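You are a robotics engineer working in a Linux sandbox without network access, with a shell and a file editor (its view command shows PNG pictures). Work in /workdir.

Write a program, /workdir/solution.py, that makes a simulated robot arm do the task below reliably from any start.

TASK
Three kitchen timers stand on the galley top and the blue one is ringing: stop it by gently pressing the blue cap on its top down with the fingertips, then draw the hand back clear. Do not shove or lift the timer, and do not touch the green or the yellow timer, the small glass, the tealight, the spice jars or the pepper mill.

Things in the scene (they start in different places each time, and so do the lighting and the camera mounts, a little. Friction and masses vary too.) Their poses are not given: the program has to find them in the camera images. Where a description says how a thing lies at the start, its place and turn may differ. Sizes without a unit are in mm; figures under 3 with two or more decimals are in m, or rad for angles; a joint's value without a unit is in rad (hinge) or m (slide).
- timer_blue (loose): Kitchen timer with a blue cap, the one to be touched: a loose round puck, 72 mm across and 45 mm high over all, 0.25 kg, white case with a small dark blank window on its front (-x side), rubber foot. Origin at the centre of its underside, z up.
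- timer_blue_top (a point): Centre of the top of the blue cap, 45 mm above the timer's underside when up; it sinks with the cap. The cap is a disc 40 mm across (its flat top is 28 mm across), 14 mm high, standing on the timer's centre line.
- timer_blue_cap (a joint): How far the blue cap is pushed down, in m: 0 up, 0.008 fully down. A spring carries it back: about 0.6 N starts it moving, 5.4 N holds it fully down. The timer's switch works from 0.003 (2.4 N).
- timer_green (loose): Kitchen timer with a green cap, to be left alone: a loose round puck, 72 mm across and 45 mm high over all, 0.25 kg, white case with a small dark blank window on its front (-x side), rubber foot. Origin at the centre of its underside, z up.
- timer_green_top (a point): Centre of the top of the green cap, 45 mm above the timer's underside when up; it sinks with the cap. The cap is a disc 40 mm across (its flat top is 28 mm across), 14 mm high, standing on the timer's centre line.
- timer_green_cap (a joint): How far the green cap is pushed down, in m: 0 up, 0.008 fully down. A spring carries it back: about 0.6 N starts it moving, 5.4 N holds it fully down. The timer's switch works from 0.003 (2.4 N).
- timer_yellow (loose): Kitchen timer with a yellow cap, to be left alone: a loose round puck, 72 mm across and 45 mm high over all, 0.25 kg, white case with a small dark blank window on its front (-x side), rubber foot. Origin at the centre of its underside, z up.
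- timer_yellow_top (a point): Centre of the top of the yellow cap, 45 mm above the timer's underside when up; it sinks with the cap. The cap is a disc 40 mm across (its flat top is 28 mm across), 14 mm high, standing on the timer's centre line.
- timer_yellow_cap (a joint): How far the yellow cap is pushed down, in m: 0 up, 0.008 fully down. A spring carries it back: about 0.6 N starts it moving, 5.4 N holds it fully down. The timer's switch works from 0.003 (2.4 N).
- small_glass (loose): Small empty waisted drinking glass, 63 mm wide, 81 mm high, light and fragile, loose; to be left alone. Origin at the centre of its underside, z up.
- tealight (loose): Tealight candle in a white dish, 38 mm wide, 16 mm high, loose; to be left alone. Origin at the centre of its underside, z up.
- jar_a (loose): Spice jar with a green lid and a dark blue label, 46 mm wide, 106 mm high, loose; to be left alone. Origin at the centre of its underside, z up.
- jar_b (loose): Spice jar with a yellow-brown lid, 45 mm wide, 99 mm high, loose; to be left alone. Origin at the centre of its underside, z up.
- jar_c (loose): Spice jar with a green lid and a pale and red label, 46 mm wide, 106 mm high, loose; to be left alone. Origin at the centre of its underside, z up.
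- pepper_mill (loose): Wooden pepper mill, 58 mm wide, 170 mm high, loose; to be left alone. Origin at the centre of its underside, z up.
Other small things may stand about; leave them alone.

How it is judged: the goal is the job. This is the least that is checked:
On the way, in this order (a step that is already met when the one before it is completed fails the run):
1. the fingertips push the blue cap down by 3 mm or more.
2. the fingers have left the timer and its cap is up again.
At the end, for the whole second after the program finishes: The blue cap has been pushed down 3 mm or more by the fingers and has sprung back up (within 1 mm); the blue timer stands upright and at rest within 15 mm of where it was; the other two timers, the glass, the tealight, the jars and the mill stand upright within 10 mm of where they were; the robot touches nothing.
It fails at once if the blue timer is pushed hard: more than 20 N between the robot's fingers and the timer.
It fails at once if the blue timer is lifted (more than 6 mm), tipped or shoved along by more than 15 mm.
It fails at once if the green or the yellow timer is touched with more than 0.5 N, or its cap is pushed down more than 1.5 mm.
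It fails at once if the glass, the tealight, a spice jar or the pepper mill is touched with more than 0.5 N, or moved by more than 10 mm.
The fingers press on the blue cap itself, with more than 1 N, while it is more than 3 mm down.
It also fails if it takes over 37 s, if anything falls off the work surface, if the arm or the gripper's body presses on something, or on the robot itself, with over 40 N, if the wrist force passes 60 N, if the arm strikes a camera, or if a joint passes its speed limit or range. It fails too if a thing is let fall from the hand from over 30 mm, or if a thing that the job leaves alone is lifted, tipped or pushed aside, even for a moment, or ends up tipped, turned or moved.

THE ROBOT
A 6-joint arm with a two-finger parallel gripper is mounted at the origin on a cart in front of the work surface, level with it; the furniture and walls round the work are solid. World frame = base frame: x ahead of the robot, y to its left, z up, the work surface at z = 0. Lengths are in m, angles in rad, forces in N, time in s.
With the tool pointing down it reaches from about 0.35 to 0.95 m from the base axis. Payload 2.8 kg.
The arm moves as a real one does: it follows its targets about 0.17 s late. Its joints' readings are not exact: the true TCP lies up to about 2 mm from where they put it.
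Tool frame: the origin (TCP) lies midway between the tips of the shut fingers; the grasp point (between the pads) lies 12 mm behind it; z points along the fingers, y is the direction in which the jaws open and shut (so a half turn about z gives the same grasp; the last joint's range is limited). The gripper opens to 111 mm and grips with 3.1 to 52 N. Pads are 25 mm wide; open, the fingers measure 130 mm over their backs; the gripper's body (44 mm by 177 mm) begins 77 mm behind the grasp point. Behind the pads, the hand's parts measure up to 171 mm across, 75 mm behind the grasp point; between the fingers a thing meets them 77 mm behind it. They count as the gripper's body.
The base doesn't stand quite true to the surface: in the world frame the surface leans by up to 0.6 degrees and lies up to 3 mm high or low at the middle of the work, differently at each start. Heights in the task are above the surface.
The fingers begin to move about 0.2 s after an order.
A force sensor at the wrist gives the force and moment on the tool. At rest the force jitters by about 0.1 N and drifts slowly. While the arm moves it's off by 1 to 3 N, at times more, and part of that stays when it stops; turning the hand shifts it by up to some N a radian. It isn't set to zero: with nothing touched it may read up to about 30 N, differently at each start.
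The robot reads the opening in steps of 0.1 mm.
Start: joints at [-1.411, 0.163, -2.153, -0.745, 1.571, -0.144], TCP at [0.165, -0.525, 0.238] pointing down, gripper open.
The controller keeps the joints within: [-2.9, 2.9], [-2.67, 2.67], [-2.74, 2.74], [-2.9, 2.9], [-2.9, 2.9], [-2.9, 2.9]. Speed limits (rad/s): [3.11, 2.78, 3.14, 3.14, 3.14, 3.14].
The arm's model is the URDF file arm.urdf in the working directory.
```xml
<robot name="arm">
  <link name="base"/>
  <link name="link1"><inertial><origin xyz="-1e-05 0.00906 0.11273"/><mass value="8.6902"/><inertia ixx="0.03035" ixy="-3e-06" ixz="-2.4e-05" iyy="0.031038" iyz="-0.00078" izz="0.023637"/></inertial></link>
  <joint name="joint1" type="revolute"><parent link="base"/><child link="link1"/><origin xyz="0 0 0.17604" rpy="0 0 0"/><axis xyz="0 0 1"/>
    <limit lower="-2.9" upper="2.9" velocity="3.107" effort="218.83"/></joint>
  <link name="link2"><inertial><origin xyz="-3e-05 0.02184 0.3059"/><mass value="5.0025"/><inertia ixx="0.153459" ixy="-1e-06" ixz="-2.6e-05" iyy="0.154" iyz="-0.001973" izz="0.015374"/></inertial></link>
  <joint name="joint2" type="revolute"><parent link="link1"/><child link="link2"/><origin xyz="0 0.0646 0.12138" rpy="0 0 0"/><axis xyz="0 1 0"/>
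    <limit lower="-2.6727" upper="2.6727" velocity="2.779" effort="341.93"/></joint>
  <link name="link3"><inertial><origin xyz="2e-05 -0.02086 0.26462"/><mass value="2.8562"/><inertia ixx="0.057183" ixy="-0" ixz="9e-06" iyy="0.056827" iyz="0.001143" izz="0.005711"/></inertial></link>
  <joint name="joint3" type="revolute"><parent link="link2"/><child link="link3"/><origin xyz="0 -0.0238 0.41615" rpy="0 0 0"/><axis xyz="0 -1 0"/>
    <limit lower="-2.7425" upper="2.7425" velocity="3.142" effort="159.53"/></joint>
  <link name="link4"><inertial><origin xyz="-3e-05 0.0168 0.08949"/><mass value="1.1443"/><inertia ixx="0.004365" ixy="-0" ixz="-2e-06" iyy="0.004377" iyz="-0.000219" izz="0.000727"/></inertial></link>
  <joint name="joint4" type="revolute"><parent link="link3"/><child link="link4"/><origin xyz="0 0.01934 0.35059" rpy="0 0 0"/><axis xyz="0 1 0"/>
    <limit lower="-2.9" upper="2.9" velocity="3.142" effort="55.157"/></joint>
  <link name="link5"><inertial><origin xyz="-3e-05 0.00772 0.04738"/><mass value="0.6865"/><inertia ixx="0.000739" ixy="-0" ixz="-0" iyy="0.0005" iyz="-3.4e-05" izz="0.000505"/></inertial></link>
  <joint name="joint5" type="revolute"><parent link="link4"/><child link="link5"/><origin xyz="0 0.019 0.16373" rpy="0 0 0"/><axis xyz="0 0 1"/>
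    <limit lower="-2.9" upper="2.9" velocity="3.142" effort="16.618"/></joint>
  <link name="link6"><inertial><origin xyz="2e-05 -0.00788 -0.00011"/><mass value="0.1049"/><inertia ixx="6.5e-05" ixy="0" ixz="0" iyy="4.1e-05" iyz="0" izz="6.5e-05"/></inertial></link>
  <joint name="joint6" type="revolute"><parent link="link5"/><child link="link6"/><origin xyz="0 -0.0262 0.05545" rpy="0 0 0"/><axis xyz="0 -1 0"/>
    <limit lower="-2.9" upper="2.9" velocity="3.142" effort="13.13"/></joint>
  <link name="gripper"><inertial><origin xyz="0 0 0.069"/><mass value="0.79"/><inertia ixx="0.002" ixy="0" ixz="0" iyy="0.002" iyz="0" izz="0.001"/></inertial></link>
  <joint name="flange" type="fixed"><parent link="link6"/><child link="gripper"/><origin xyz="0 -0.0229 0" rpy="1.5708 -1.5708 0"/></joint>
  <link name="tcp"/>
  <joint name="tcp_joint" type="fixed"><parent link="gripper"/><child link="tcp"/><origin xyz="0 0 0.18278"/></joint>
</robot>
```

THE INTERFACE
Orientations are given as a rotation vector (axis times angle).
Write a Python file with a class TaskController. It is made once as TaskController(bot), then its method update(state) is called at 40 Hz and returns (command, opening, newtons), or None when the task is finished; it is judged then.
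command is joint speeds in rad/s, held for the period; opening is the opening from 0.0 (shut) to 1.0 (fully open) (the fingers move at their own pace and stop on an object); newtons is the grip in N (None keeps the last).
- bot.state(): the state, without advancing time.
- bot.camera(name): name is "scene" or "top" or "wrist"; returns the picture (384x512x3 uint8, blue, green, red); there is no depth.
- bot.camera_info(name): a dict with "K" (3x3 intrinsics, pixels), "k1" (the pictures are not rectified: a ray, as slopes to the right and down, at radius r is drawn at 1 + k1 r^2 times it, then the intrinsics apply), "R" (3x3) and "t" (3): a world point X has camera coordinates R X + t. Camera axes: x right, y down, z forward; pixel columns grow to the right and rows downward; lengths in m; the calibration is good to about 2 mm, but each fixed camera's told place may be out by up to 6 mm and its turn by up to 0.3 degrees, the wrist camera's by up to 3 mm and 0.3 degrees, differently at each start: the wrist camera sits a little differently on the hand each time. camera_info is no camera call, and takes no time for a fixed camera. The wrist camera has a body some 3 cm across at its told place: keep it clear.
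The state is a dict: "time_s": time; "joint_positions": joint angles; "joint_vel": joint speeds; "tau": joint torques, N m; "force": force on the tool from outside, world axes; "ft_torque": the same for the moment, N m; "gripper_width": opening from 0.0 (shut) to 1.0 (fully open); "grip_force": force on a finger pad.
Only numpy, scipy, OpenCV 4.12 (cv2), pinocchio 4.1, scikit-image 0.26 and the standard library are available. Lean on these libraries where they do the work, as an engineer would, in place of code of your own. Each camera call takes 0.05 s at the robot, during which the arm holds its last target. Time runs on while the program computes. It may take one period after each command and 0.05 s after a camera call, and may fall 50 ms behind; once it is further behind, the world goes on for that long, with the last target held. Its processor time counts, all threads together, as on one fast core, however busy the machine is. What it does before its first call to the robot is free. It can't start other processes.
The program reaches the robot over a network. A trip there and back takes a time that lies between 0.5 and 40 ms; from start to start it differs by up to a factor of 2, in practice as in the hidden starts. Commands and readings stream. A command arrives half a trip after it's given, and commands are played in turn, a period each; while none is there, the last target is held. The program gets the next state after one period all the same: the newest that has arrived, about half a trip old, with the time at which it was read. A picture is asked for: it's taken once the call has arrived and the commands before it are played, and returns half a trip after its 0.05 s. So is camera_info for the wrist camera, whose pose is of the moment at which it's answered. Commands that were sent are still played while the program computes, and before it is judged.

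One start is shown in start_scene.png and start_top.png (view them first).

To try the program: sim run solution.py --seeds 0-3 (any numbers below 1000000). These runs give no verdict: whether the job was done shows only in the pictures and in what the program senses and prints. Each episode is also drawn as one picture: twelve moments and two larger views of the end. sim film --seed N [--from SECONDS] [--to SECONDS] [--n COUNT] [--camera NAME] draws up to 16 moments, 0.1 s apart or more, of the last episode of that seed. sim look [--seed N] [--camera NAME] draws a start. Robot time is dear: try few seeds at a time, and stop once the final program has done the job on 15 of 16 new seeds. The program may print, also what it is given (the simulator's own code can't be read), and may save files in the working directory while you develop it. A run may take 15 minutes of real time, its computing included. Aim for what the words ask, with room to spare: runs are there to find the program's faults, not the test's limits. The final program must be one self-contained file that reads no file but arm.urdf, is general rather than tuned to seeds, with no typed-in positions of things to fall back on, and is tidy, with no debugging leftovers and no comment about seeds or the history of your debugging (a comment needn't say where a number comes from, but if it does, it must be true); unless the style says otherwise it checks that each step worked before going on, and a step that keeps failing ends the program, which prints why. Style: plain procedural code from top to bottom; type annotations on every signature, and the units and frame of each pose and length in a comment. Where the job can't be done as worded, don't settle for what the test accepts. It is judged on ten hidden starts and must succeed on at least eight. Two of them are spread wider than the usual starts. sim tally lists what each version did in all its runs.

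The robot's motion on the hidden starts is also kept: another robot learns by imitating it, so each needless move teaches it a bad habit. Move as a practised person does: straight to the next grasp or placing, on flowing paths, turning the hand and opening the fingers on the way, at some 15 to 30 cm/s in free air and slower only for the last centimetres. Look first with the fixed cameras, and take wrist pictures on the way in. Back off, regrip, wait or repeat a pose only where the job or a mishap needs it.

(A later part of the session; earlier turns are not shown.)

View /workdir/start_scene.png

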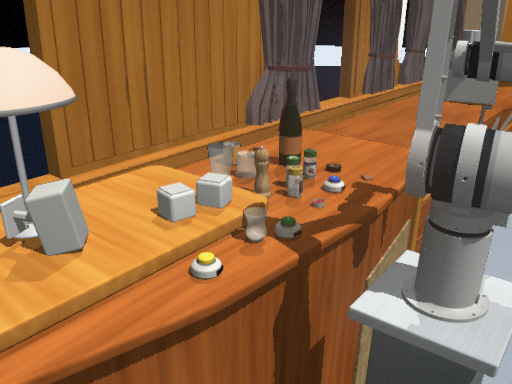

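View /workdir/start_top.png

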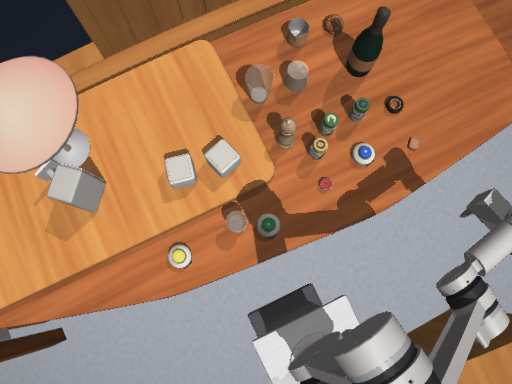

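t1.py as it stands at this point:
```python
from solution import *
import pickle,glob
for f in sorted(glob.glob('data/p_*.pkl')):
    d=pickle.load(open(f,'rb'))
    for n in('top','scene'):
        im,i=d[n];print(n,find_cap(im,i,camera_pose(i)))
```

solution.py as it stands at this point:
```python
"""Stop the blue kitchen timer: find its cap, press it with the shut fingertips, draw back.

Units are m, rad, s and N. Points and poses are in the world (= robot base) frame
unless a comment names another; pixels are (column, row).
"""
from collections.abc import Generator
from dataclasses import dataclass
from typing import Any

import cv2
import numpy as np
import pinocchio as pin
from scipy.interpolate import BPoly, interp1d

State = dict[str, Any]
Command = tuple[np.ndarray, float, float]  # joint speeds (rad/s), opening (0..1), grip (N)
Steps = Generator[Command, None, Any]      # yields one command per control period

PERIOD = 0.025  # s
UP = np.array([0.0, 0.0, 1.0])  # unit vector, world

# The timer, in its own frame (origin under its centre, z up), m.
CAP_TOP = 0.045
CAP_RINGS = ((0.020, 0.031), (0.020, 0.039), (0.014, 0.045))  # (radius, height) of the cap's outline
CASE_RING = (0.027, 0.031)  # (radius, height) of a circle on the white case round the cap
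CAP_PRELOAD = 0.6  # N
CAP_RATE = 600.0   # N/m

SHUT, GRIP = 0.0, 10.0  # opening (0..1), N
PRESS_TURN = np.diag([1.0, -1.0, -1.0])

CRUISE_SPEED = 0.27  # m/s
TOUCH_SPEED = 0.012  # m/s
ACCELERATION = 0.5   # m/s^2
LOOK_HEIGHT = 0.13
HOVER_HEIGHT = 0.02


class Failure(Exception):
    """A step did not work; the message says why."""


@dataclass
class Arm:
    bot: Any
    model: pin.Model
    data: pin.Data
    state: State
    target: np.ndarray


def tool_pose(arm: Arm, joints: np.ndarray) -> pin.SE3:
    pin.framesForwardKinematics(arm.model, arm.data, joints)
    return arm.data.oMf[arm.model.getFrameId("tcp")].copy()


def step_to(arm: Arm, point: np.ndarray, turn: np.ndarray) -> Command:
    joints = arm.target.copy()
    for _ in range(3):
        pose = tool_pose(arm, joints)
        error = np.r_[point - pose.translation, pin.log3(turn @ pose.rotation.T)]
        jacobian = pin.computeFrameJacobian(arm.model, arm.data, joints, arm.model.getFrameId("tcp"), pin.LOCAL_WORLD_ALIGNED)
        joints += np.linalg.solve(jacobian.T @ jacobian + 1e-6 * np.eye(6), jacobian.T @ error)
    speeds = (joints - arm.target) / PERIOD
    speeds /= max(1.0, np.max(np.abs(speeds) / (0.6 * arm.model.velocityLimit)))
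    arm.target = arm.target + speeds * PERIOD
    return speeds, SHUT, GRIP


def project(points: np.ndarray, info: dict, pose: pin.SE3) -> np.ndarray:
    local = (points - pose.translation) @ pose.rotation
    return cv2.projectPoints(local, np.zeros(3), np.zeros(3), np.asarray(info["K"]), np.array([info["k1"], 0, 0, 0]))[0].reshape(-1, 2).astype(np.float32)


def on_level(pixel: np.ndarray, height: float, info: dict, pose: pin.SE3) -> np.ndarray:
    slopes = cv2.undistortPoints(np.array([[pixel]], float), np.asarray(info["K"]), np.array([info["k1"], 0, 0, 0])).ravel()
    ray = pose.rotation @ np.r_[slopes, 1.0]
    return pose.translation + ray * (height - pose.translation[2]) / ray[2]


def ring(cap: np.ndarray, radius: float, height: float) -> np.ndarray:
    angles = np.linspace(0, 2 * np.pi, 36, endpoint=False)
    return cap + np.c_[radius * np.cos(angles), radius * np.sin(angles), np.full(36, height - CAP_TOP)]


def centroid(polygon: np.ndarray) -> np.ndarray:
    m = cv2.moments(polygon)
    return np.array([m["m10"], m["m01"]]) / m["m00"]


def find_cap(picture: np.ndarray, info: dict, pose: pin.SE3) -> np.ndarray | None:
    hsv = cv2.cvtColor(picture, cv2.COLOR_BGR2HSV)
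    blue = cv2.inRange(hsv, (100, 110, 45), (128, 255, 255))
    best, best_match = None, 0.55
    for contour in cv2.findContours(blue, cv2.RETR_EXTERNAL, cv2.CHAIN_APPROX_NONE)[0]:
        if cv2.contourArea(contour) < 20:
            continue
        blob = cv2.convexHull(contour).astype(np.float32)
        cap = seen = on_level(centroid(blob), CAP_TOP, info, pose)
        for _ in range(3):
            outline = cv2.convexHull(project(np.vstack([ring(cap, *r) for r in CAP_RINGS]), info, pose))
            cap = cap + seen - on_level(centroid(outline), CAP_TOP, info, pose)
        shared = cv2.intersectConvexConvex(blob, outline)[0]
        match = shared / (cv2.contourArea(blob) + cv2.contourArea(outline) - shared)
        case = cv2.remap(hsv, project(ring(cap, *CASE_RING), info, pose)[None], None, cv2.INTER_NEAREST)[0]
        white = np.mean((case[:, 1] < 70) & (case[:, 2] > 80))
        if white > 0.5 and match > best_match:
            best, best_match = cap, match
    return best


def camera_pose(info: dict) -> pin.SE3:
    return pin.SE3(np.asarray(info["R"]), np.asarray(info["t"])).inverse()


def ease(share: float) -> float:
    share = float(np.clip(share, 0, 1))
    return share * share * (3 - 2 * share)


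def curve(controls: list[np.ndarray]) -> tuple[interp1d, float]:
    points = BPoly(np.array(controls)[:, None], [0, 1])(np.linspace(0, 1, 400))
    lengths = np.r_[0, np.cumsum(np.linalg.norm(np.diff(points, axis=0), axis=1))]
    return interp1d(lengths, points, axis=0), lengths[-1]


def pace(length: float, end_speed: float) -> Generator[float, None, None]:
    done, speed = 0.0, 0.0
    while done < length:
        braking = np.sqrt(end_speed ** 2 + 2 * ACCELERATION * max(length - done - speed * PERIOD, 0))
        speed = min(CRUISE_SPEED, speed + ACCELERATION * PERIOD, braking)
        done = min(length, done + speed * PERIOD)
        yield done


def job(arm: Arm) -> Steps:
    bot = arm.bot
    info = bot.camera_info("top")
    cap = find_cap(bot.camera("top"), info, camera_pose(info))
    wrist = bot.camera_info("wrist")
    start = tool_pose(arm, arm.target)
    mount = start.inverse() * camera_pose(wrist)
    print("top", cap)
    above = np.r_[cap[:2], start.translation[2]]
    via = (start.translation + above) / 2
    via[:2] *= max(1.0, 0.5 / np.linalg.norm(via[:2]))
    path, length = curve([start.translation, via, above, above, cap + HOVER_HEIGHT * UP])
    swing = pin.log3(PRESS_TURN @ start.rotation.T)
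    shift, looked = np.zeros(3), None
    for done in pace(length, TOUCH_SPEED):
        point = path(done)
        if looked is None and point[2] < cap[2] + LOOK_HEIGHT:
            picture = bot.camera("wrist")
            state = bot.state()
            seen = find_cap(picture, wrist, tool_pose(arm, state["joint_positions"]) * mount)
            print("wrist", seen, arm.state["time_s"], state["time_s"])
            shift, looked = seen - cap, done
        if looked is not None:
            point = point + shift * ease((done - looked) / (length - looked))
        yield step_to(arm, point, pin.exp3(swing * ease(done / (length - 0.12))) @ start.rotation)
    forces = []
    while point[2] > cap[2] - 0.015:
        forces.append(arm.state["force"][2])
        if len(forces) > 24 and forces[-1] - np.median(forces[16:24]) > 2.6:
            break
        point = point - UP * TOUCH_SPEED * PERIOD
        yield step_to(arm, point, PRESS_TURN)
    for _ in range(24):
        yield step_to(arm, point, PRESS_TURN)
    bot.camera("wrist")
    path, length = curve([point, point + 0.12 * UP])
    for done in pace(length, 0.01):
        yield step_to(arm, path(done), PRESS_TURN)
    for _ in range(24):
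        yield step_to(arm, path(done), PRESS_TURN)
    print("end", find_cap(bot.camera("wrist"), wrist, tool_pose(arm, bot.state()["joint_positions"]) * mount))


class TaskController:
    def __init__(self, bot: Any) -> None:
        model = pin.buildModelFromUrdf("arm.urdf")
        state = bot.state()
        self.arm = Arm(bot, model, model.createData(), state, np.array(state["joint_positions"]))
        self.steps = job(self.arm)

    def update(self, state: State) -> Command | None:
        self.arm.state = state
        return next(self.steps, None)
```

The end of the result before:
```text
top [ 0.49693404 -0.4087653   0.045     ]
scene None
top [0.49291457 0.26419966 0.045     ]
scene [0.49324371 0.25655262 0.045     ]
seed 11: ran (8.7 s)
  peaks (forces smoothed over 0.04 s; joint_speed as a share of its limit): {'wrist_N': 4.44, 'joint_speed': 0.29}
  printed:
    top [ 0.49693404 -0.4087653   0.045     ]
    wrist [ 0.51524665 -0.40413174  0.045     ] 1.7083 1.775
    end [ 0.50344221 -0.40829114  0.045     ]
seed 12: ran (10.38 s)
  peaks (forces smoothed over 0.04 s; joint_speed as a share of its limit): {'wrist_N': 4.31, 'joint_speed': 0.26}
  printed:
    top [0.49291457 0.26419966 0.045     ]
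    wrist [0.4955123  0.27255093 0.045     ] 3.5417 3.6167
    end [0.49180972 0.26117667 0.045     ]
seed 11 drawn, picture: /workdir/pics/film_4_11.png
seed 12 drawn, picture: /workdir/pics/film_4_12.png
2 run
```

```bash
cd /workdir; cat > plot.py <<'E'
from solution import *
import pickle,glob,sys
import matplotlib; matplotlib.use('Agg'); import matplotlib.pyplot as plt
m=pin.buildModelFromUrdf('arm.urdf');arm=Arm(None,m,m.createData(),None,None)
fs=sorted(glob.glob('data/r_*.pkl'))[-int(sys.argv[1]):]
fig,ax=plt.subplots(len(fs),3,figsize=(18,4*len(fs)),squeeze=False);ims=[]
for a,f in zip(ax,fs):
    L=pickle.load(open(f,'rb'));T=[l for l in L if l[0]=='tick']
    t=np.array([l[1]['time_s'] for l in T]);F=np.array([l[1]['force'] for l in T])
    p=np.array([tool_pose(arm,l[1]['joint_positions']).translation for l in T]);r=np.array([tool_pose(arm,l[2]).translation for l in T])
    a[0].plot(t,F-F[0]);a[0].grid()
    a[1].plot(t[1:],np.linalg.norm(np.diff(p,axis=0),axis=1)/np.maximum(np.diff(t),1e-3));a[1].plot(t,p[:,2],t,r[:,2]);a[1].grid()
    k=p[:,2]<0.08;a[2].plot(p[k,2]*1e3,F[k,2]-F[0,2],'.-');a[2].grid()
    i=np.argmin(p[:,2]);print('low',p[i],'ref',r[i],'end err',p[-1]-r[-1])
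    ims.append(np.hstack([l[2] for l in L if l[0]=='cam' and l[1]=='wrist']))
plt.tight_layout();plt.savefig('m.png',dpi=85)
w=min(i.shape[1] for i in ims);cv2.imwrite('w.png',np.vstack([i[:,:w] for i in ims]))
E
python3 plot.py 2
```

View /workdir/pics/film_4_11.png

```text
Traceback (most recent call last):
  File "/workdir/plot.py", line 3, in <module>
    import matplotlib; matplotlib.use('Agg'); import matplotlib.pyplot as plt
    ^^^^^^^^^^^^^^^^^
ModuleNotFoundError: No module named 'matplotlib'
```

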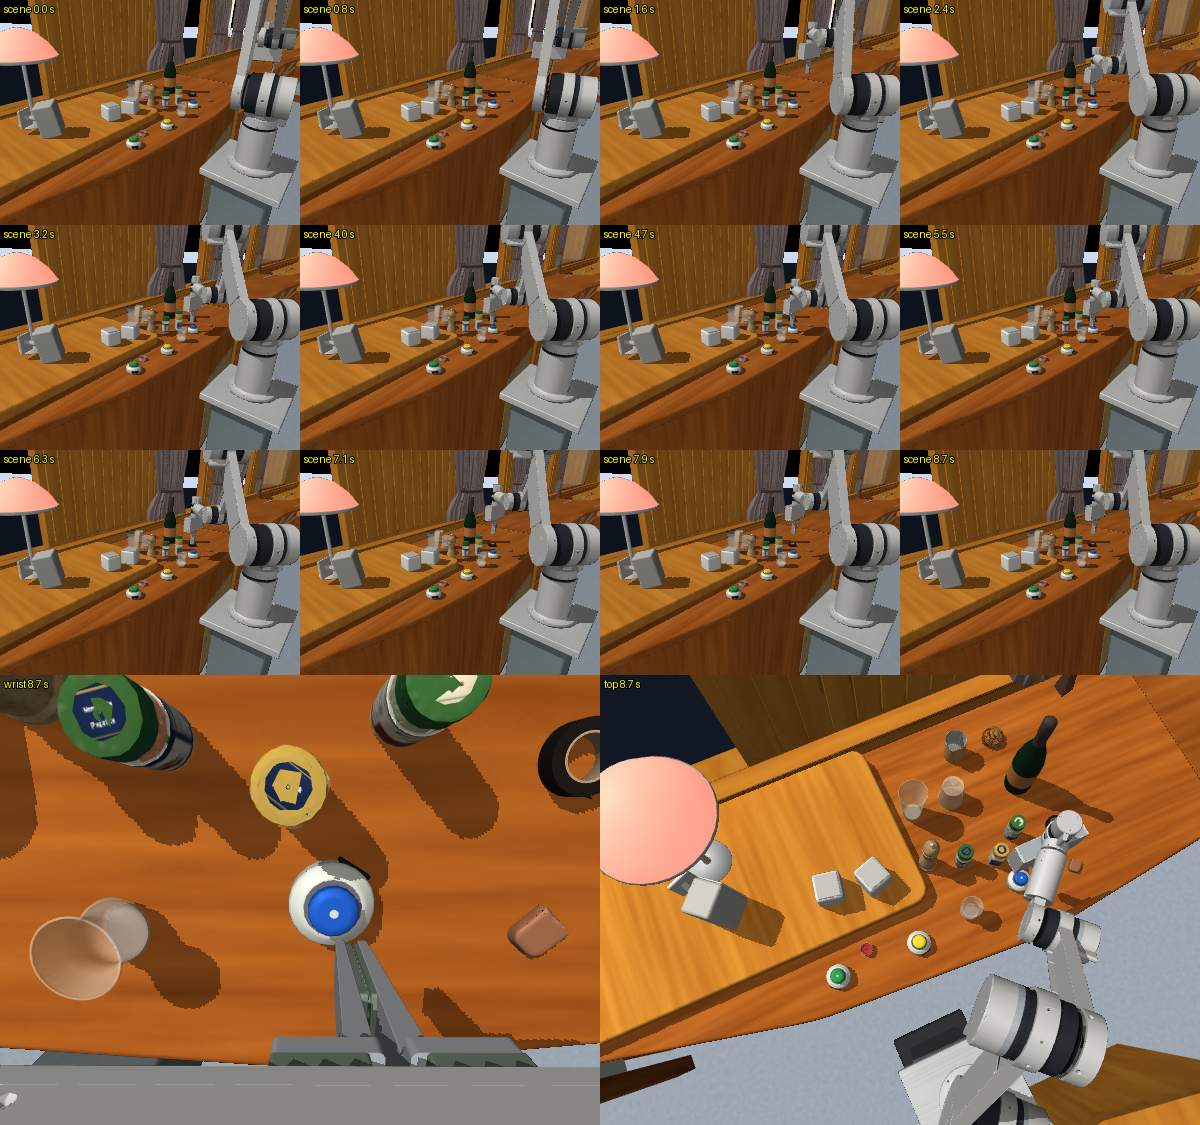

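```bash
cd /workdir; cat > plot.py <<'E'
from solution import *
import pickle,glob,sys
def plot(series,W=600,H=330):
    im=np.full((H,W,3),255,'u1');X=np.concatenate([s[0] for s in series]);Y=np.concatenate([s[1] for s in series])
    x0,x1,y0,y1=X.min(),X.max(),Y.min(),Y.max()
    f=lambda x,y:np.c_[40+(np.asarray(x)-x0)/(x1-x0)*(W-50),H-20-(np.asarray(y)-y0)/(y1-y0)*(H-30)].astype('i4')
    def tk(a,b):
        s=10**np.floor(np.log10((b-a)/4));s*=[k for k in(1,2,5,10) if (b-a)/s/k<12][0];return np.arange(np.ceil(a/s)*s,b,s)
    for x in tk(x0,x1):p=f([x,x],[y0,y1]);cv2.polylines(im,[p],0,(220,)*3);cv2.putText(im,f'{x:g}',(int(p[0,0])-8,H-5),0,.35,(0,0,0))
    for y in tk(y0,y1):p=f([x0,x1],[y,y]);cv2.polylines(im,[p],0,(220,)*3);cv2.putText(im,f'{round(y,4):g}',(2,int(p[0,1])),0,.35,(0,0,0))
    for s,c in zip(series,[(0,0,255),(0,160,0),(255,0,0),(0,0,0)]):cv2.polylines(im,[f(*s)],0,c,1,cv2.LINE_AA)
    return im
m=pin.buildModelFromUrdf('arm.urdf');arm=type('A',(),dict(model=m,data=m.createData()))
if __name__=='__main__':
  fs=sorted(glob.glob('data/r_*.pkl'))[-int(sys.argv[1]):];rows=[];ims=[]
  for f in fs:
    L=pickle.load(open(f,'rb'));T=[l for l in L if l[0]=='tick']
    t=np.array([l[1]['time_s'] for l in T]);F=np.array([l[1]['force'] for l in T]);F=F-F[0]
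    p=np.array([tool_pose(arm,l[1]['joint_positions']).translation for l in T]);r=np.array([tool_pose(arm,l[2]).translation for l in T])
    k=p[:,2]<0.08
    rows.append(np.hstack([plot([(t,F[:,i]) for i in range(3)]),plot([(t[1:],np.linalg.norm(np.diff(p,axis=0),axis=1)/np.maximum(np.diff(t),1e-2)),(t,p[:,2]),(t,r[:,2])]),plot([(p[k,2]*1e3,F[k,2])])]))
    i=np.argmin(p[:,2]);print('low',p[i],'ref',r[i],'end err',p[-1]-r[-1])
    ims.append(np.hstack([l[2] for l in L if l[0]=='cam' and l[1]=='wrist']))
  cv2.imwrite('m.png',np.vstack(rows))
  w=min(i.shape[1] for i in ims);cv2.imwrite('w.png',np.vstack([i[:,:w] for i in ims]))
E
python3 plot.py 2
cat > t2.py <<'E'
from plot import *
np.set_printoptions(precision=4,suppress=True)
for f in sorted(glob.glob('data/r_*.pkl'))[-int(sys.argv[1]):]:
    L=pickle.load(open(f,'rb'));S=[l[1] for l in L if l[0] in('tick','state')]
    t=np.array([s['time_s'] for s in S]);t,u=np.unique(t,return_index=True);Q=interp1d(t,np.array([s['joint_positions'] for s in S])[u],axis=0)
    w=[l[2] for l in L if l[0]=='info' and l[1]=='wrist'][0];mount=tool_pose(arm,S[0]['joint_positions']).inverse()*camera_pose(w)
    k=[i for i,l in enumerate(L) if l[0]=='cam' and l[1]=='wrist'][0]
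    print([(l[0],l[1]['time_s']) for l in L[k-3:k+8] if l[0]!='cam'])
    t1=L[k+1][1]['time_s']
    for dt in np.arange(-0.1,0.03,0.0125):print(round(dt,4),find_cap(L[k][2],w,tool_pose(arm,Q(t1+dt))*mount),tool_pose(arm,Q(t1+dt)).translation)
E
python3 t2.py 2
```

View /workdir/m.png

View /workdir/w.png

```text
low [ 0.51601004 -0.40439741  0.03549274] ref [ 0.51524665 -0.40413174  0.0347    ] end err [ 5.22090420e-04 -2.67925838e-05  4.50613584e-04]
low [0.49618225 0.27267107 0.03738951] ref [0.4955123  0.27255093 0.0377375 ] end err [4.24131602e-04 2.78848072e-05 1.78698947e-04]
[('tick', 1.6333), ('tick', 1.6583), ('tick', 1.6833), ('state', 1.775), ('tick', 1.7083), ('tick', 1.8), ('tick', 1.825), ('tick', 1.85), ('tick', 1.875), ('tick', 1.9)]
-0.1 [ 0.4946 -0.4128  0.045 ] [ 0.4552 -0.423   0.2208]
-0.0875 [ 0.4975 -0.4116  0.045 ] [ 0.458  -0.4221  0.2193]
-0.075 [ 0.5003 -0.4104  0.045 ] [ 0.4607 -0.4212  0.2176]
-0.0625 [ 0.503  -0.4093  0.045 ] [ 0.4632 -0.4204  0.2158]
-0.05 [ 0.5054 -0.4083  0.045 ] [ 0.4655 -0.4196  0.2137]
-0.0375 [ 0.5079 -0.4073  0.045 ] [ 0.4678 -0.4189  0.2116]
-0.025 [ 0.5104 -0.4063  0.045 ] [ 0.4701 -0.4181  0.2095]
-0.0125 [ 0.5128 -0.4052  0.045 ] [ 0.4724 -0.4173  0.2073]
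-0.0 [ 0.5152 -0.4041  0.045 ] [ 0.4747 -0.4165  0.2052]
0.0125 [ 0.5172 -0.4031  0.045 ] [ 0.4765 -0.4157  0.2026]
0.025 [ 0.5191 -0.4021  0.045 ] [ 0.4782 -0.415   0.2   ]
[('tick', 3.4667), ('tick', 3.4917), ('tick', 3.5167), ('state', 3.6167), ('tick', 3.5417), ('tick', 3.6417), ('tick', 3.6667), ('tick', 3.6917), ('tick', 3.7167), ('tick', 3.7417)]
-0.1 [0.4897 0.2499 0.045 ] [0.4813 0.1986 0.2102]
-0.0875 [0.4904 0.2529 0.045 ] [0.4818 0.2017 0.209 ]
-0.075 [0.4911 0.2559 0.045 ] [0.4823 0.2047 0.2078]
-0.0625 [0.4919 0.2586 0.045 ] [0.4829 0.2076 0.2063]
-0.05 [0.4927 0.2614 0.045 ] [0.4834 0.2105 0.2048]
-0.0375 [0.4934 0.2642 0.045 ] [0.4839 0.2133 0.2033]
-0.025 [0.4941 0.267  0.045 ] [0.4843 0.2162 0.2018]
-0.0125 [0.4948 0.2698 0.045 ] [0.4848 0.2191 0.2003]
-0.0 [0.4955 0.2726 0.045 ] [0.4852 0.222  0.1987]
0.0125 [0.4961 0.2749 0.045 ] [0.4855 0.2246 0.1969]
0.025 [0.4966 0.2773 0.045 ] [0.4858 0.2271 0.195 ]
```

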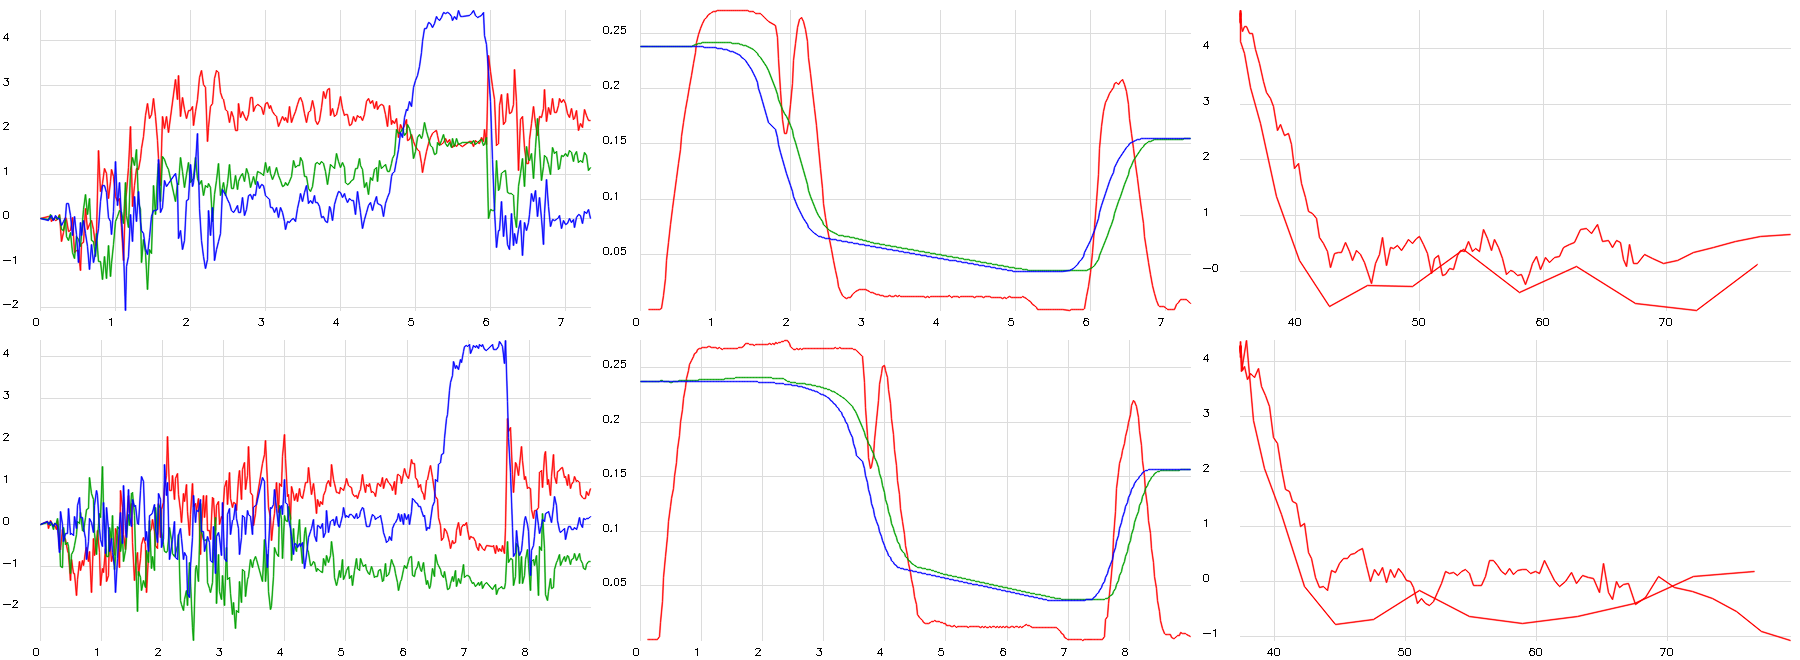

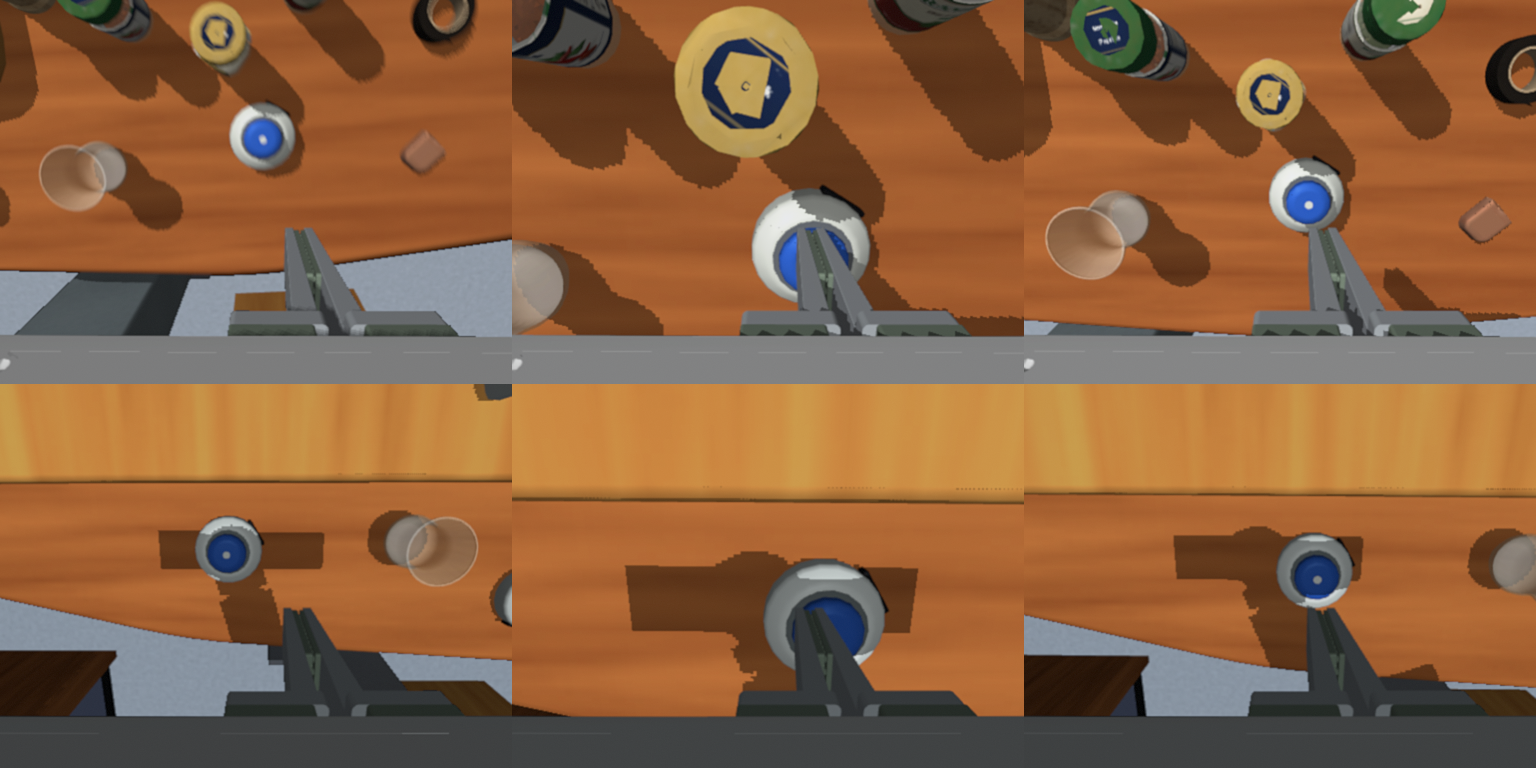

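```bash
cd /workdir; cat > solution.py <<'E'
"""Stop the blue kitchen timer: find its cap, press it with the shut fingertips, draw back.

Points, heights and poses are in the world (= robot base) frame and in m, unless a
comment says otherwise. A "cap" is the centre of the top of the blue cap when it is up.
Pixels are (column, row).
"""
from collections.abc import Generator, Iterator
from dataclasses import dataclass
from typing import Any

import cv2
import numpy as np
import pinocchio as pin
from scipy.interpolate import BPoly, interp1d

State = dict[str, Any]
Command = tuple[np.ndarray, float, float]  # joint speeds (rad/s), opening (0..1), grip (N)
Motion = Generator[Command, None, None]    # one command per control period

PERIOD = 0.025     # s
EXPOSURE = 0.05    # s that a camera call lasts; the picture shows its beginning
SHUT = 0.0         # opening, 0..1
GRIP = 10.0        # N
ATTEMPTS = 3
UP = np.array([0.0, 0.0, 1.0])  # unit vector, world

# Tool orientation in the world for the press: fingers down, jaws along y. The long side of
# the hand then lies along the counter's edge, clear of the tall things behind the timers.
PRESS_TURN = np.diag([1.0, -1.0, -1.0])

# The timer, in its own frame (origin at the centre of its underside, z up).
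CAP_TOP = 0.045  # m
CAP_RINGS = ((0.020, 0.031), (0.020, 0.039), (0.014, 0.045))  # (radius, height), m: the cap's shape
CASE_RING = (0.029, 0.029)  # (radius, height), m: a circle on the white case round the cap
CAP_STROKE = 0.008     # m
SWITCH_DEPTH = 0.003   # m below the cap's raised height
CAP_RATE = 600.0       # N/m

# Heights of the TCP above the cap, m, along world z.
CLEAR_HEIGHT = 0.14    # hand drawn back
LOOK_HEIGHT = 0.10     # wrist picture; much lower, the fingers hide the cap
SLOW_HEIGHT = 0.015    # the press begins; leaves room for the lean and offset of the surface
LOWEST_HEIGHT = -0.018  # the press is given up

INNER_RADIUS = 0.47    # m from the base axis; the flight in bends out towards this circle
CRUISE_SPEED = 0.27    # m/s
DESCENT_SPEED = 0.17   # m/s
PRESS_SPEED = 0.018    # m/s
ARRIVAL_SPEED = 0.01   # m/s
ACCELERATION = 0.5     # m/s^2

PRESS_FORCE = 4.2      # N; holds the cap 6 mm down
TOUCH_FORCE = 1.0      # N; the least that stands out from the sensor's noise
ABORT_FORCE = 10.0     # N
PRESS_TIME_LIMIT = 4.0  # s
SIGHTING_TOLERANCE = 0.035  # m, horizontal, between a fixed camera's cap and the wrist camera's
SHIFT_TOLERANCE = 0.010     # m, horizontal, between the cap before and after the press


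class Failure(Exception):
    """The job cannot go on; the message says why."""


@dataclass
class Arm:
    """The robot, its model and what the program has sent to and read from it."""
    bot: Any
    model: pin.Model
    data: pin.Data
    target: np.ndarray   # joint targets sent so far, rad
    states: list[State]  # oldest first


@dataclass
class Camera:
    """A calibrated camera."""
    matrix: np.ndarray      # intrinsics, pixels
    distortion: np.ndarray  # OpenCV's coefficients
    pose: pin.SE3           # camera frame in the world, m (on the wrist: in the tool frame)


# ---------------------------------------------------------------- moving

def tool_pose(arm: Arm, joints: np.ndarray) -> pin.SE3:
    """The tool frame in the world (m) at these joint angles (rad)."""
    pin.framesForwardKinematics(arm.model, arm.data, joints)
    return arm.data.oMf[arm.model.getFrameId("tcp")].copy()


def step_to(arm: Arm, point: np.ndarray, turn: np.ndarray) -> Command:
    """The command that brings the tool's target to point (world, m) and turn (world)."""
    joints = arm.target.copy()
    for _ in range(3):
        pose = tool_pose(arm, joints)
        error = np.r_[point - pose.translation, pin.log3(turn @ pose.rotation.T)]  # m and rad, world
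        jacobian = pin.computeFrameJacobian(
            arm.model, arm.data, joints, arm.model.getFrameId("tcp"), pin.LOCAL_WORLD_ALIGNED)
        joints += np.linalg.lstsq(jacobian, error, rcond=1e-3)[0]
    if np.any(joints < arm.model.lowerPositionLimit + 0.02) or np.any(joints > arm.model.upperPositionLimit - 0.02):
        raise Failure(f"the point {point.round(3)} is out of the arm's reach")
    speeds = (joints - arm.target) / PERIOD
    speeds /= max(1.0, np.max(np.abs(speeds) / (0.7 * arm.model.velocityLimit)))
    arm.target = arm.target + speeds * PERIOD
    return speeds, SHUT, GRIP


def pace(length: float, first_speed: float, top_speed: float, last_speed: float) -> Iterator[float]:
    """Distance covered (m) after each period on a path of this length (m); speeds in m/s."""
    done, speed = 0.0, first_speed
    while done < length:
        ahead = max(length - done - speed * PERIOD, 0.0)  # m
        speed = min(top_speed, speed + ACCELERATION * PERIOD, np.sqrt(last_speed ** 2 + 2 * ACCELERATION * ahead))
        done = min(length, done + speed * PERIOD)
        yield done


def glide(arm: Arm, controls: list[np.ndarray], first_speed: float, top_speed: float, last_speed: float) -> Motion:
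    """Follow the Bezier curve from the present target over controls (world, m) to the last of
    them, turning the hand to PRESS_TURN on the way. Speeds in m/s."""
    start = tool_pose(arm, arm.target)
    points = BPoly(np.array([start.translation, *controls])[:, None], [0, 1])(np.linspace(0, 1, 400))
    lengths = np.r_[0, np.cumsum(np.linalg.norm(np.diff(points, axis=0), axis=1))]  # m along the curve
    path = interp1d(lengths, points, axis=0)
    swing = pin.log3(PRESS_TURN @ start.rotation.T)  # rotation vector, rad, world
    for done in pace(lengths[-1], first_speed, top_speed, last_speed):
        share = done / lengths[-1]
        yield step_to(arm, path(done), pin.exp3(swing * share * (2 - share)) @ start.rotation)


# ---------------------------------------------------------------- seeing

def read_camera(bot: Any, name: str) -> Camera:
    """The named camera, with its present pose in the world (m)."""
    info = bot.camera_info(name)
    pose = pin.SE3(np.asarray(info["R"]), np.asarray(info["t"])).inverse()
    return Camera(np.asarray(info["K"]), np.array([info["k1"], 0.0, 0.0, 0.0]), pose)


def project(camera: Camera, points: np.ndarray) -> np.ndarray:
    """The pixels at which points (world, m) are drawn."""
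    local = (points - camera.pose.translation) @ camera.pose.rotation  # camera frame, m
    pixels = cv2.projectPoints(local, np.zeros(3), np.zeros(3), camera.matrix, camera.distortion)[0]
    return pixels.reshape(-1, 2).astype(np.float32)


def middle_at_cap_height(camera: Camera, polygon: np.ndarray) -> np.ndarray:
    """The point (world, m) at the cap's height that is drawn at the centroid of polygon (pixels)."""
    moments = cv2.moments(polygon)
    pixel = np.array([[[moments["m10"], moments["m01"]]]]) / moments["m00"]
    slopes = cv2.undistortPoints(pixel, camera.matrix, camera.distortion).ravel()
    ray = camera.pose.rotation @ np.r_[slopes, 1.0]  # world
    return camera.pose.translation + ray * (CAP_TOP - camera.pose.translation[2]) / ray[2]


def ring(cap: np.ndarray, radius: float, height: float) -> np.ndarray:
    """Points (world, m) of a circle (timer frame, m) on the timer whose cap is at cap (world, m)."""
    angles = np.linspace(0, 2 * np.pi, 36, endpoint=False)
    return cap + np.c_[radius * np.cos(angles), radius * np.sin(angles), np.full_like(angles, height - CAP_TOP)]


def find_cap(camera: Camera, picture: np.ndarray) -> np.ndarray | None:
    """The cap (world, m): the blue patch on a white case that best fits the cap's outline."""
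    hsv = cv2.cvtColor(picture, cv2.COLOR_BGR2HSV)
    blue = cv2.inRange(hsv, (100, 110, 40), (128, 255, 255))
    best_cap, best_fit = None, 0.5
    for contour in cv2.findContours(blue, cv2.RETR_EXTERNAL, cv2.CHAIN_APPROX_SIMPLE)[0]:
        if cv2.contourArea(contour) < 20:
            continue
        patch = cv2.convexHull(contour).astype(np.float32)
        cap = middle = middle_at_cap_height(camera, patch)
        for _ in range(3):  # slide the model until its outline is centred on the patch
            outline = cv2.convexHull(project(camera, np.vstack([ring(cap, *shape) for shape in CAP_RINGS])))
            if cv2.contourArea(outline) < 20:
                break
            cap = cap + middle - middle_at_cap_height(camera, outline)
        shared = cv2.intersectConvexConvex(patch, outline)[0]
        fit = shared / (cv2.contourArea(patch) + cv2.contourArea(outline) - shared)
        case = cv2.remap(hsv, project(camera, ring(cap, *CASE_RING))[None], None, cv2.INTER_NEAREST)[0]
        white_share = np.mean((case[:, 1] < 90) & (case[:, 2] > 60))
        if fit > best_fit and white_share > 0.5:
            best_cap, best_fit = cap, fit
    return best_cap


def look_from_afar(bot: Any) -> np.ndarray:
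    """The cap (world, m) as a fixed camera sees it."""
    for name in ("top", "scene"):
        cap = find_cap(read_camera(bot, name), bot.camera(name))
        if cap is not None:
            return cap
    raise Failure("neither fixed camera shows the blue cap")


def look_from_wrist(arm: Arm, wrist: Camera) -> np.ndarray | None:
    """The cap (world, m) as the wrist camera (posed in the tool frame) sees it; the arm may be moving."""
    before = arm.states[-1]
    picture = arm.bot.camera("wrist")
    after = arm.bot.state()
    share = np.interp(after["time_s"] - EXPOSURE, [before["time_s"], after["time_s"]], [0.0, 1.0])
    joints = (1 - share) * before["joint_positions"] + share * after["joint_positions"]
    return find_cap(Camera(wrist.matrix, wrist.distortion, tool_pose(arm, joints) * wrist.pose), picture)


# ---------------------------------------------------------------- feeling

def felt_lately(arm: Arm) -> tuple[np.ndarray, np.ndarray]:
    """TCP heights (world z, m) and upward contact forces (N) of the latest states, oldest first.
    The sensor is zeroed on the last readings from over a cap's stroke higher up: those were in free air."""
    states = arm.states[-80:]
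    heights = np.array([tool_pose(arm, state["joint_positions"]).translation[2] for state in states])
    forces = np.array([state["force"][2] for state in states])
    in_air = forces[heights > heights[-1] + CAP_STROKE][-16:]
    if in_air.size == 0:
        return heights, forces - forces[0]
    return heights, forces - np.median(in_air)


# ---------------------------------------------------------------- the steps

def fly_in(arm: Arm, cap: np.ndarray) -> Motion:
    """Fly level, over everything, and curve down to LOOK_HEIGHT above cap (world, m)."""
    start = tool_pose(arm, arm.target).translation
    above = np.r_[cap[:2], start[2]]
    via = (start + above) / 2
    via[:2] *= max(1.0, INNER_RADIUS / np.linalg.norm(via[:2]))
    yield from glide(arm, [via, above, above, cap + LOOK_HEIGHT * UP], 0.0, CRUISE_SPEED, DESCENT_SPEED)


def descend(arm: Arm, cap: np.ndarray, first_speed: float) -> Motion:
    """Come down to SLOW_HEIGHT above cap (world, m), lining up with it; first_speed in m/s."""
    start = tool_pose(arm, arm.target).translation
    end = cap + SLOW_HEIGHT * UP
    bend = (start[2] - end[2]) * UP  # m, world
    yield from glide(arm, [start - 0.2 * bend, end + 0.5 * bend, end], first_speed, DESCENT_SPEED, PRESS_SPEED)


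def press(arm: Arm, cap: np.ndarray) -> Generator[Command, None, str | None]:
    """Push down on cap (world, m) with PRESS_FORCE. Returns what went wrong, or None."""
    point = tool_pose(arm, arm.target).translation
    for _ in range(round(PRESS_TIME_LIMIT / PERIOD)):
        heights, forces = felt_lately(arm)
        if forces[-1] > ABORT_FORCE:
            return "the fingers met something hard"
        if np.mean(forces[-8:]) > 0.9 * PRESS_FORCE:
            travel = heights[np.flatnonzero(forces < TOUCH_FORCE)[-1]] - heights[-1]  # m, down since the touch
            return None if travel > SWITCH_DEPTH else f"the cap gave way by only {1000 * travel:.1f} mm"
        if heights[-1] < cap[2] + LOWEST_HEIGHT:
            return "the fingers did not meet the cap"
        # The arm lags its target, so ease towards the height at which the spring will give PRESS_FORCE.
        goal = heights[-1] - (PRESS_FORCE - forces[-1]) / CAP_RATE  # world z, m
        point = point - np.clip(0.3 * (point[2] - goal), 0.0, PRESS_SPEED * PERIOD) * UP
        yield step_to(arm, point, PRESS_TURN)
    return "the force on the cap did not build up in time"


def draw_back(arm: Arm, cap: np.ndarray) -> Motion:
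    """Rise straight up to CLEAR_HEIGHT above cap (world, m)."""
    end = np.r_[tool_pose(arm, arm.target).translation[:2], cap[2] + CLEAR_HEIGHT]
    yield from glide(arm, [end], 0.0, CRUISE_SPEED, ARRIVAL_SPEED)


def stop_timer(arm: Arm) -> Motion:
    """The whole job."""
    wrist = read_camera(arm.bot, "wrist")
    wrist.pose = tool_pose(arm, arm.target).inverse() * wrist.pose
    cap = look_from_afar(arm.bot)
    yield from fly_in(arm, cap)

    for attempt in range(ATTEMPTS):
        seen = look_from_wrist(arm, wrist)
        if seen is None or np.linalg.norm(seen - cap) > SIGHTING_TOLERANCE:
            problem = "the wrist camera does not show the blue cap under the hand"
        else:
            cap = seen
            yield from descend(arm, cap, DESCENT_SPEED if attempt == 0 else 0.0)
            problem = yield from press(arm, cap)
        yield from draw_back(arm, cap)
        if problem is None:
            break
        print(f"Attempt {attempt + 1}: {problem}.")
    else:
        raise Failure(f"the cap was not pressed in {ATTEMPTS} attempts")

    seen = look_from_wrist(arm, wrist)
    if seen is None or np.linalg.norm(seen - cap) > SHIFT_TOLERANCE:
        raise Failure("the cap was pressed, but the timer is no longer seen where it stood")
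    print("The blue cap was pressed, the timer is in its place and the hand is clear.")


class TaskController:
    """Plays stop_timer, one command per call."""

    def __init__(self, bot: Any) -> None:
        model = pin.buildModelFromUrdf("arm.urdf")
        state = bot.state()
        self.arm = Arm(bot, model, model.createData(), np.array(state["joint_positions"]), [state])
        self.commands = stop_timer(self.arm)

    def update(self, state: State) -> Command | None:
        self.arm.states.append(state)
        try:
            return next(self.commands, None)
        except Failure as failure:
            print(f"Stopped: {failure}.")
            return None
E
cat > t1.py <<'E'
from solution import *
import pickle,glob,time
np.set_printoptions(precision=4,suppress=True)
class B:
    def __init__(s,i):s.i=i
    def camera_info(s,n):return s.i
for f in sorted(glob.glob('data/p_*.pkl')):
    d=pickle.load(open(f,'rb'))
    for n in('top','scene'):
        im,i=d[n];t=time.time();print(n,find_cap(read_camera(B(i),n),im),time.time()-t)
m=pin.buildModelFromUrdf('arm.urdf')
for c in [(.5,-.41),(.42,-.5),(.38,0),(.45,.3),(.38,.4),(.56,.4),(.56,-.2)]:
    a=Arm(None,m,m.createData(),d['state']['joint_positions'].copy(),[]);cap=np.r_[c,.045];P=[];V=[];Q=[]
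    for g in(fly_in(a,cap),descend(a,cap,.17)):
        for cmd in g:P.append(tool_pose(a,a.target).translation);V.append(cmd[0]);Q.append(a.target)
    P=np.array(P);k=P[:,2]<.19
    print(c,len(P)*.025,'rmin',np.hypot(*P[:,:2].T).min().round(3),'off@.19',np.linalg.norm(P[k][0,:2]-c).round(3),'v',np.abs(V).max(0),'q',np.abs(Q).max(0))
E
python3 t1.py
rm pics/look_*; for s in $(seq 100 129); do sim look --seed $s --camera top >/dev/null; done; ls pics
cat > t3.py <<'E'
from solution import *
import pickle,glob
d=pickle.load(open(sorted(glob.glob('data/p_*.pkl'))[0],'rb'))
class B:
    def camera_info(s,n):return d['top'][1]
c=read_camera(B(),'top');o=[]
for f in sorted(glob.glob('pics/look_*')):
    im=cv2.imread(f);p=find_cap(c,im)
    if p is None:print(f,None)
    else:cv2.circle(im,tuple(map(int,project(c,p[None])[0])),18,(255,255,0),2)
    o.append(im[60:330,100:460])
cv2.imwrite('m.png',np.vstack([np.hstack(o[i:i+5]) for i in range(0,30,5)]))
E
python3 t3.py
```

View /workdir/m.png

```text
top [ 0.4969 -0.4088  0.045 ] 0.0021326541900634766
scene None 0.0007917881011962891
top [0.4929 0.2642 0.045 ] 0.0007452964782714844
scene [0.4932 0.2566 0.045 ] 0.0020020008087158203
(0.5, -0.41) 2.5500000000000003 rmin 0.549 off@.19 0.002 v [0.4932 0.5462 0.3073 0.6816 0.0002 0.8528] q [1.4108 0.7216 2.1544 1.136  1.5708 0.8095]
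(0.42, -0.5) 2.2 rmin 0.55 off@.19 0.001 v [0.4688 0.5437 0.3552 0.6856 0.0004 1.1635] q [1.4108 0.7288 2.1537 1.1228 1.5708 0.9936]
film_4_11.png
film_4_12.png
look_14.png
look_15.png
look_16.png
look_17.png
look_18.png
look_19.png
look_20.png
look_21.png
look_22.png
look_23.png
look_24.png
look_25.png
look_26.png
look_27.png
look_28.png
look_29.png
look_30.png
look_31.png
look_32.png
look_33.png
look_34.png
look_35.png
look_36.png
look_37.png
look_38.png
look_39.png
look_40.png
look_41.png
look_42.png
look_43.png
Traceback (most recent call last):
  File "/workdir/t1.py", line 15, in <module>
    for cmd in g:P.append(tool_pose(a,a.target).translation);V.append(cmd[0]);Q.append(a.target)
               ^
  File "/workdir/solution.py", line 234, in descend
    yield from glide(arm, [start - 0.2 * bend, end + 0.5 * bend, end], first_speed, DESCENT_SPEED, PRESS_SPEED)
  File "/workdir/solution.py", line 127, in glide
    yield step_to(arm, path(done), pin.exp3(swing * share * (2 - share)) @ start.rotation)
          ~~~~~~~^^^^^^^^^^^^^^^^^^^^^^^^^^^^^^^^^^^^^^^^^^^^^^^^^^^^^^^^^^^^^^^^^^^^^^^^^
  File "/workdir/solution.py", line 100, in step_to
    raise Failure(f"the point {point.round(3)} is out of the arm's reach")
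solution.Failure: the point [ 0.38  -0.     0.141] is out of the arm's reach
```

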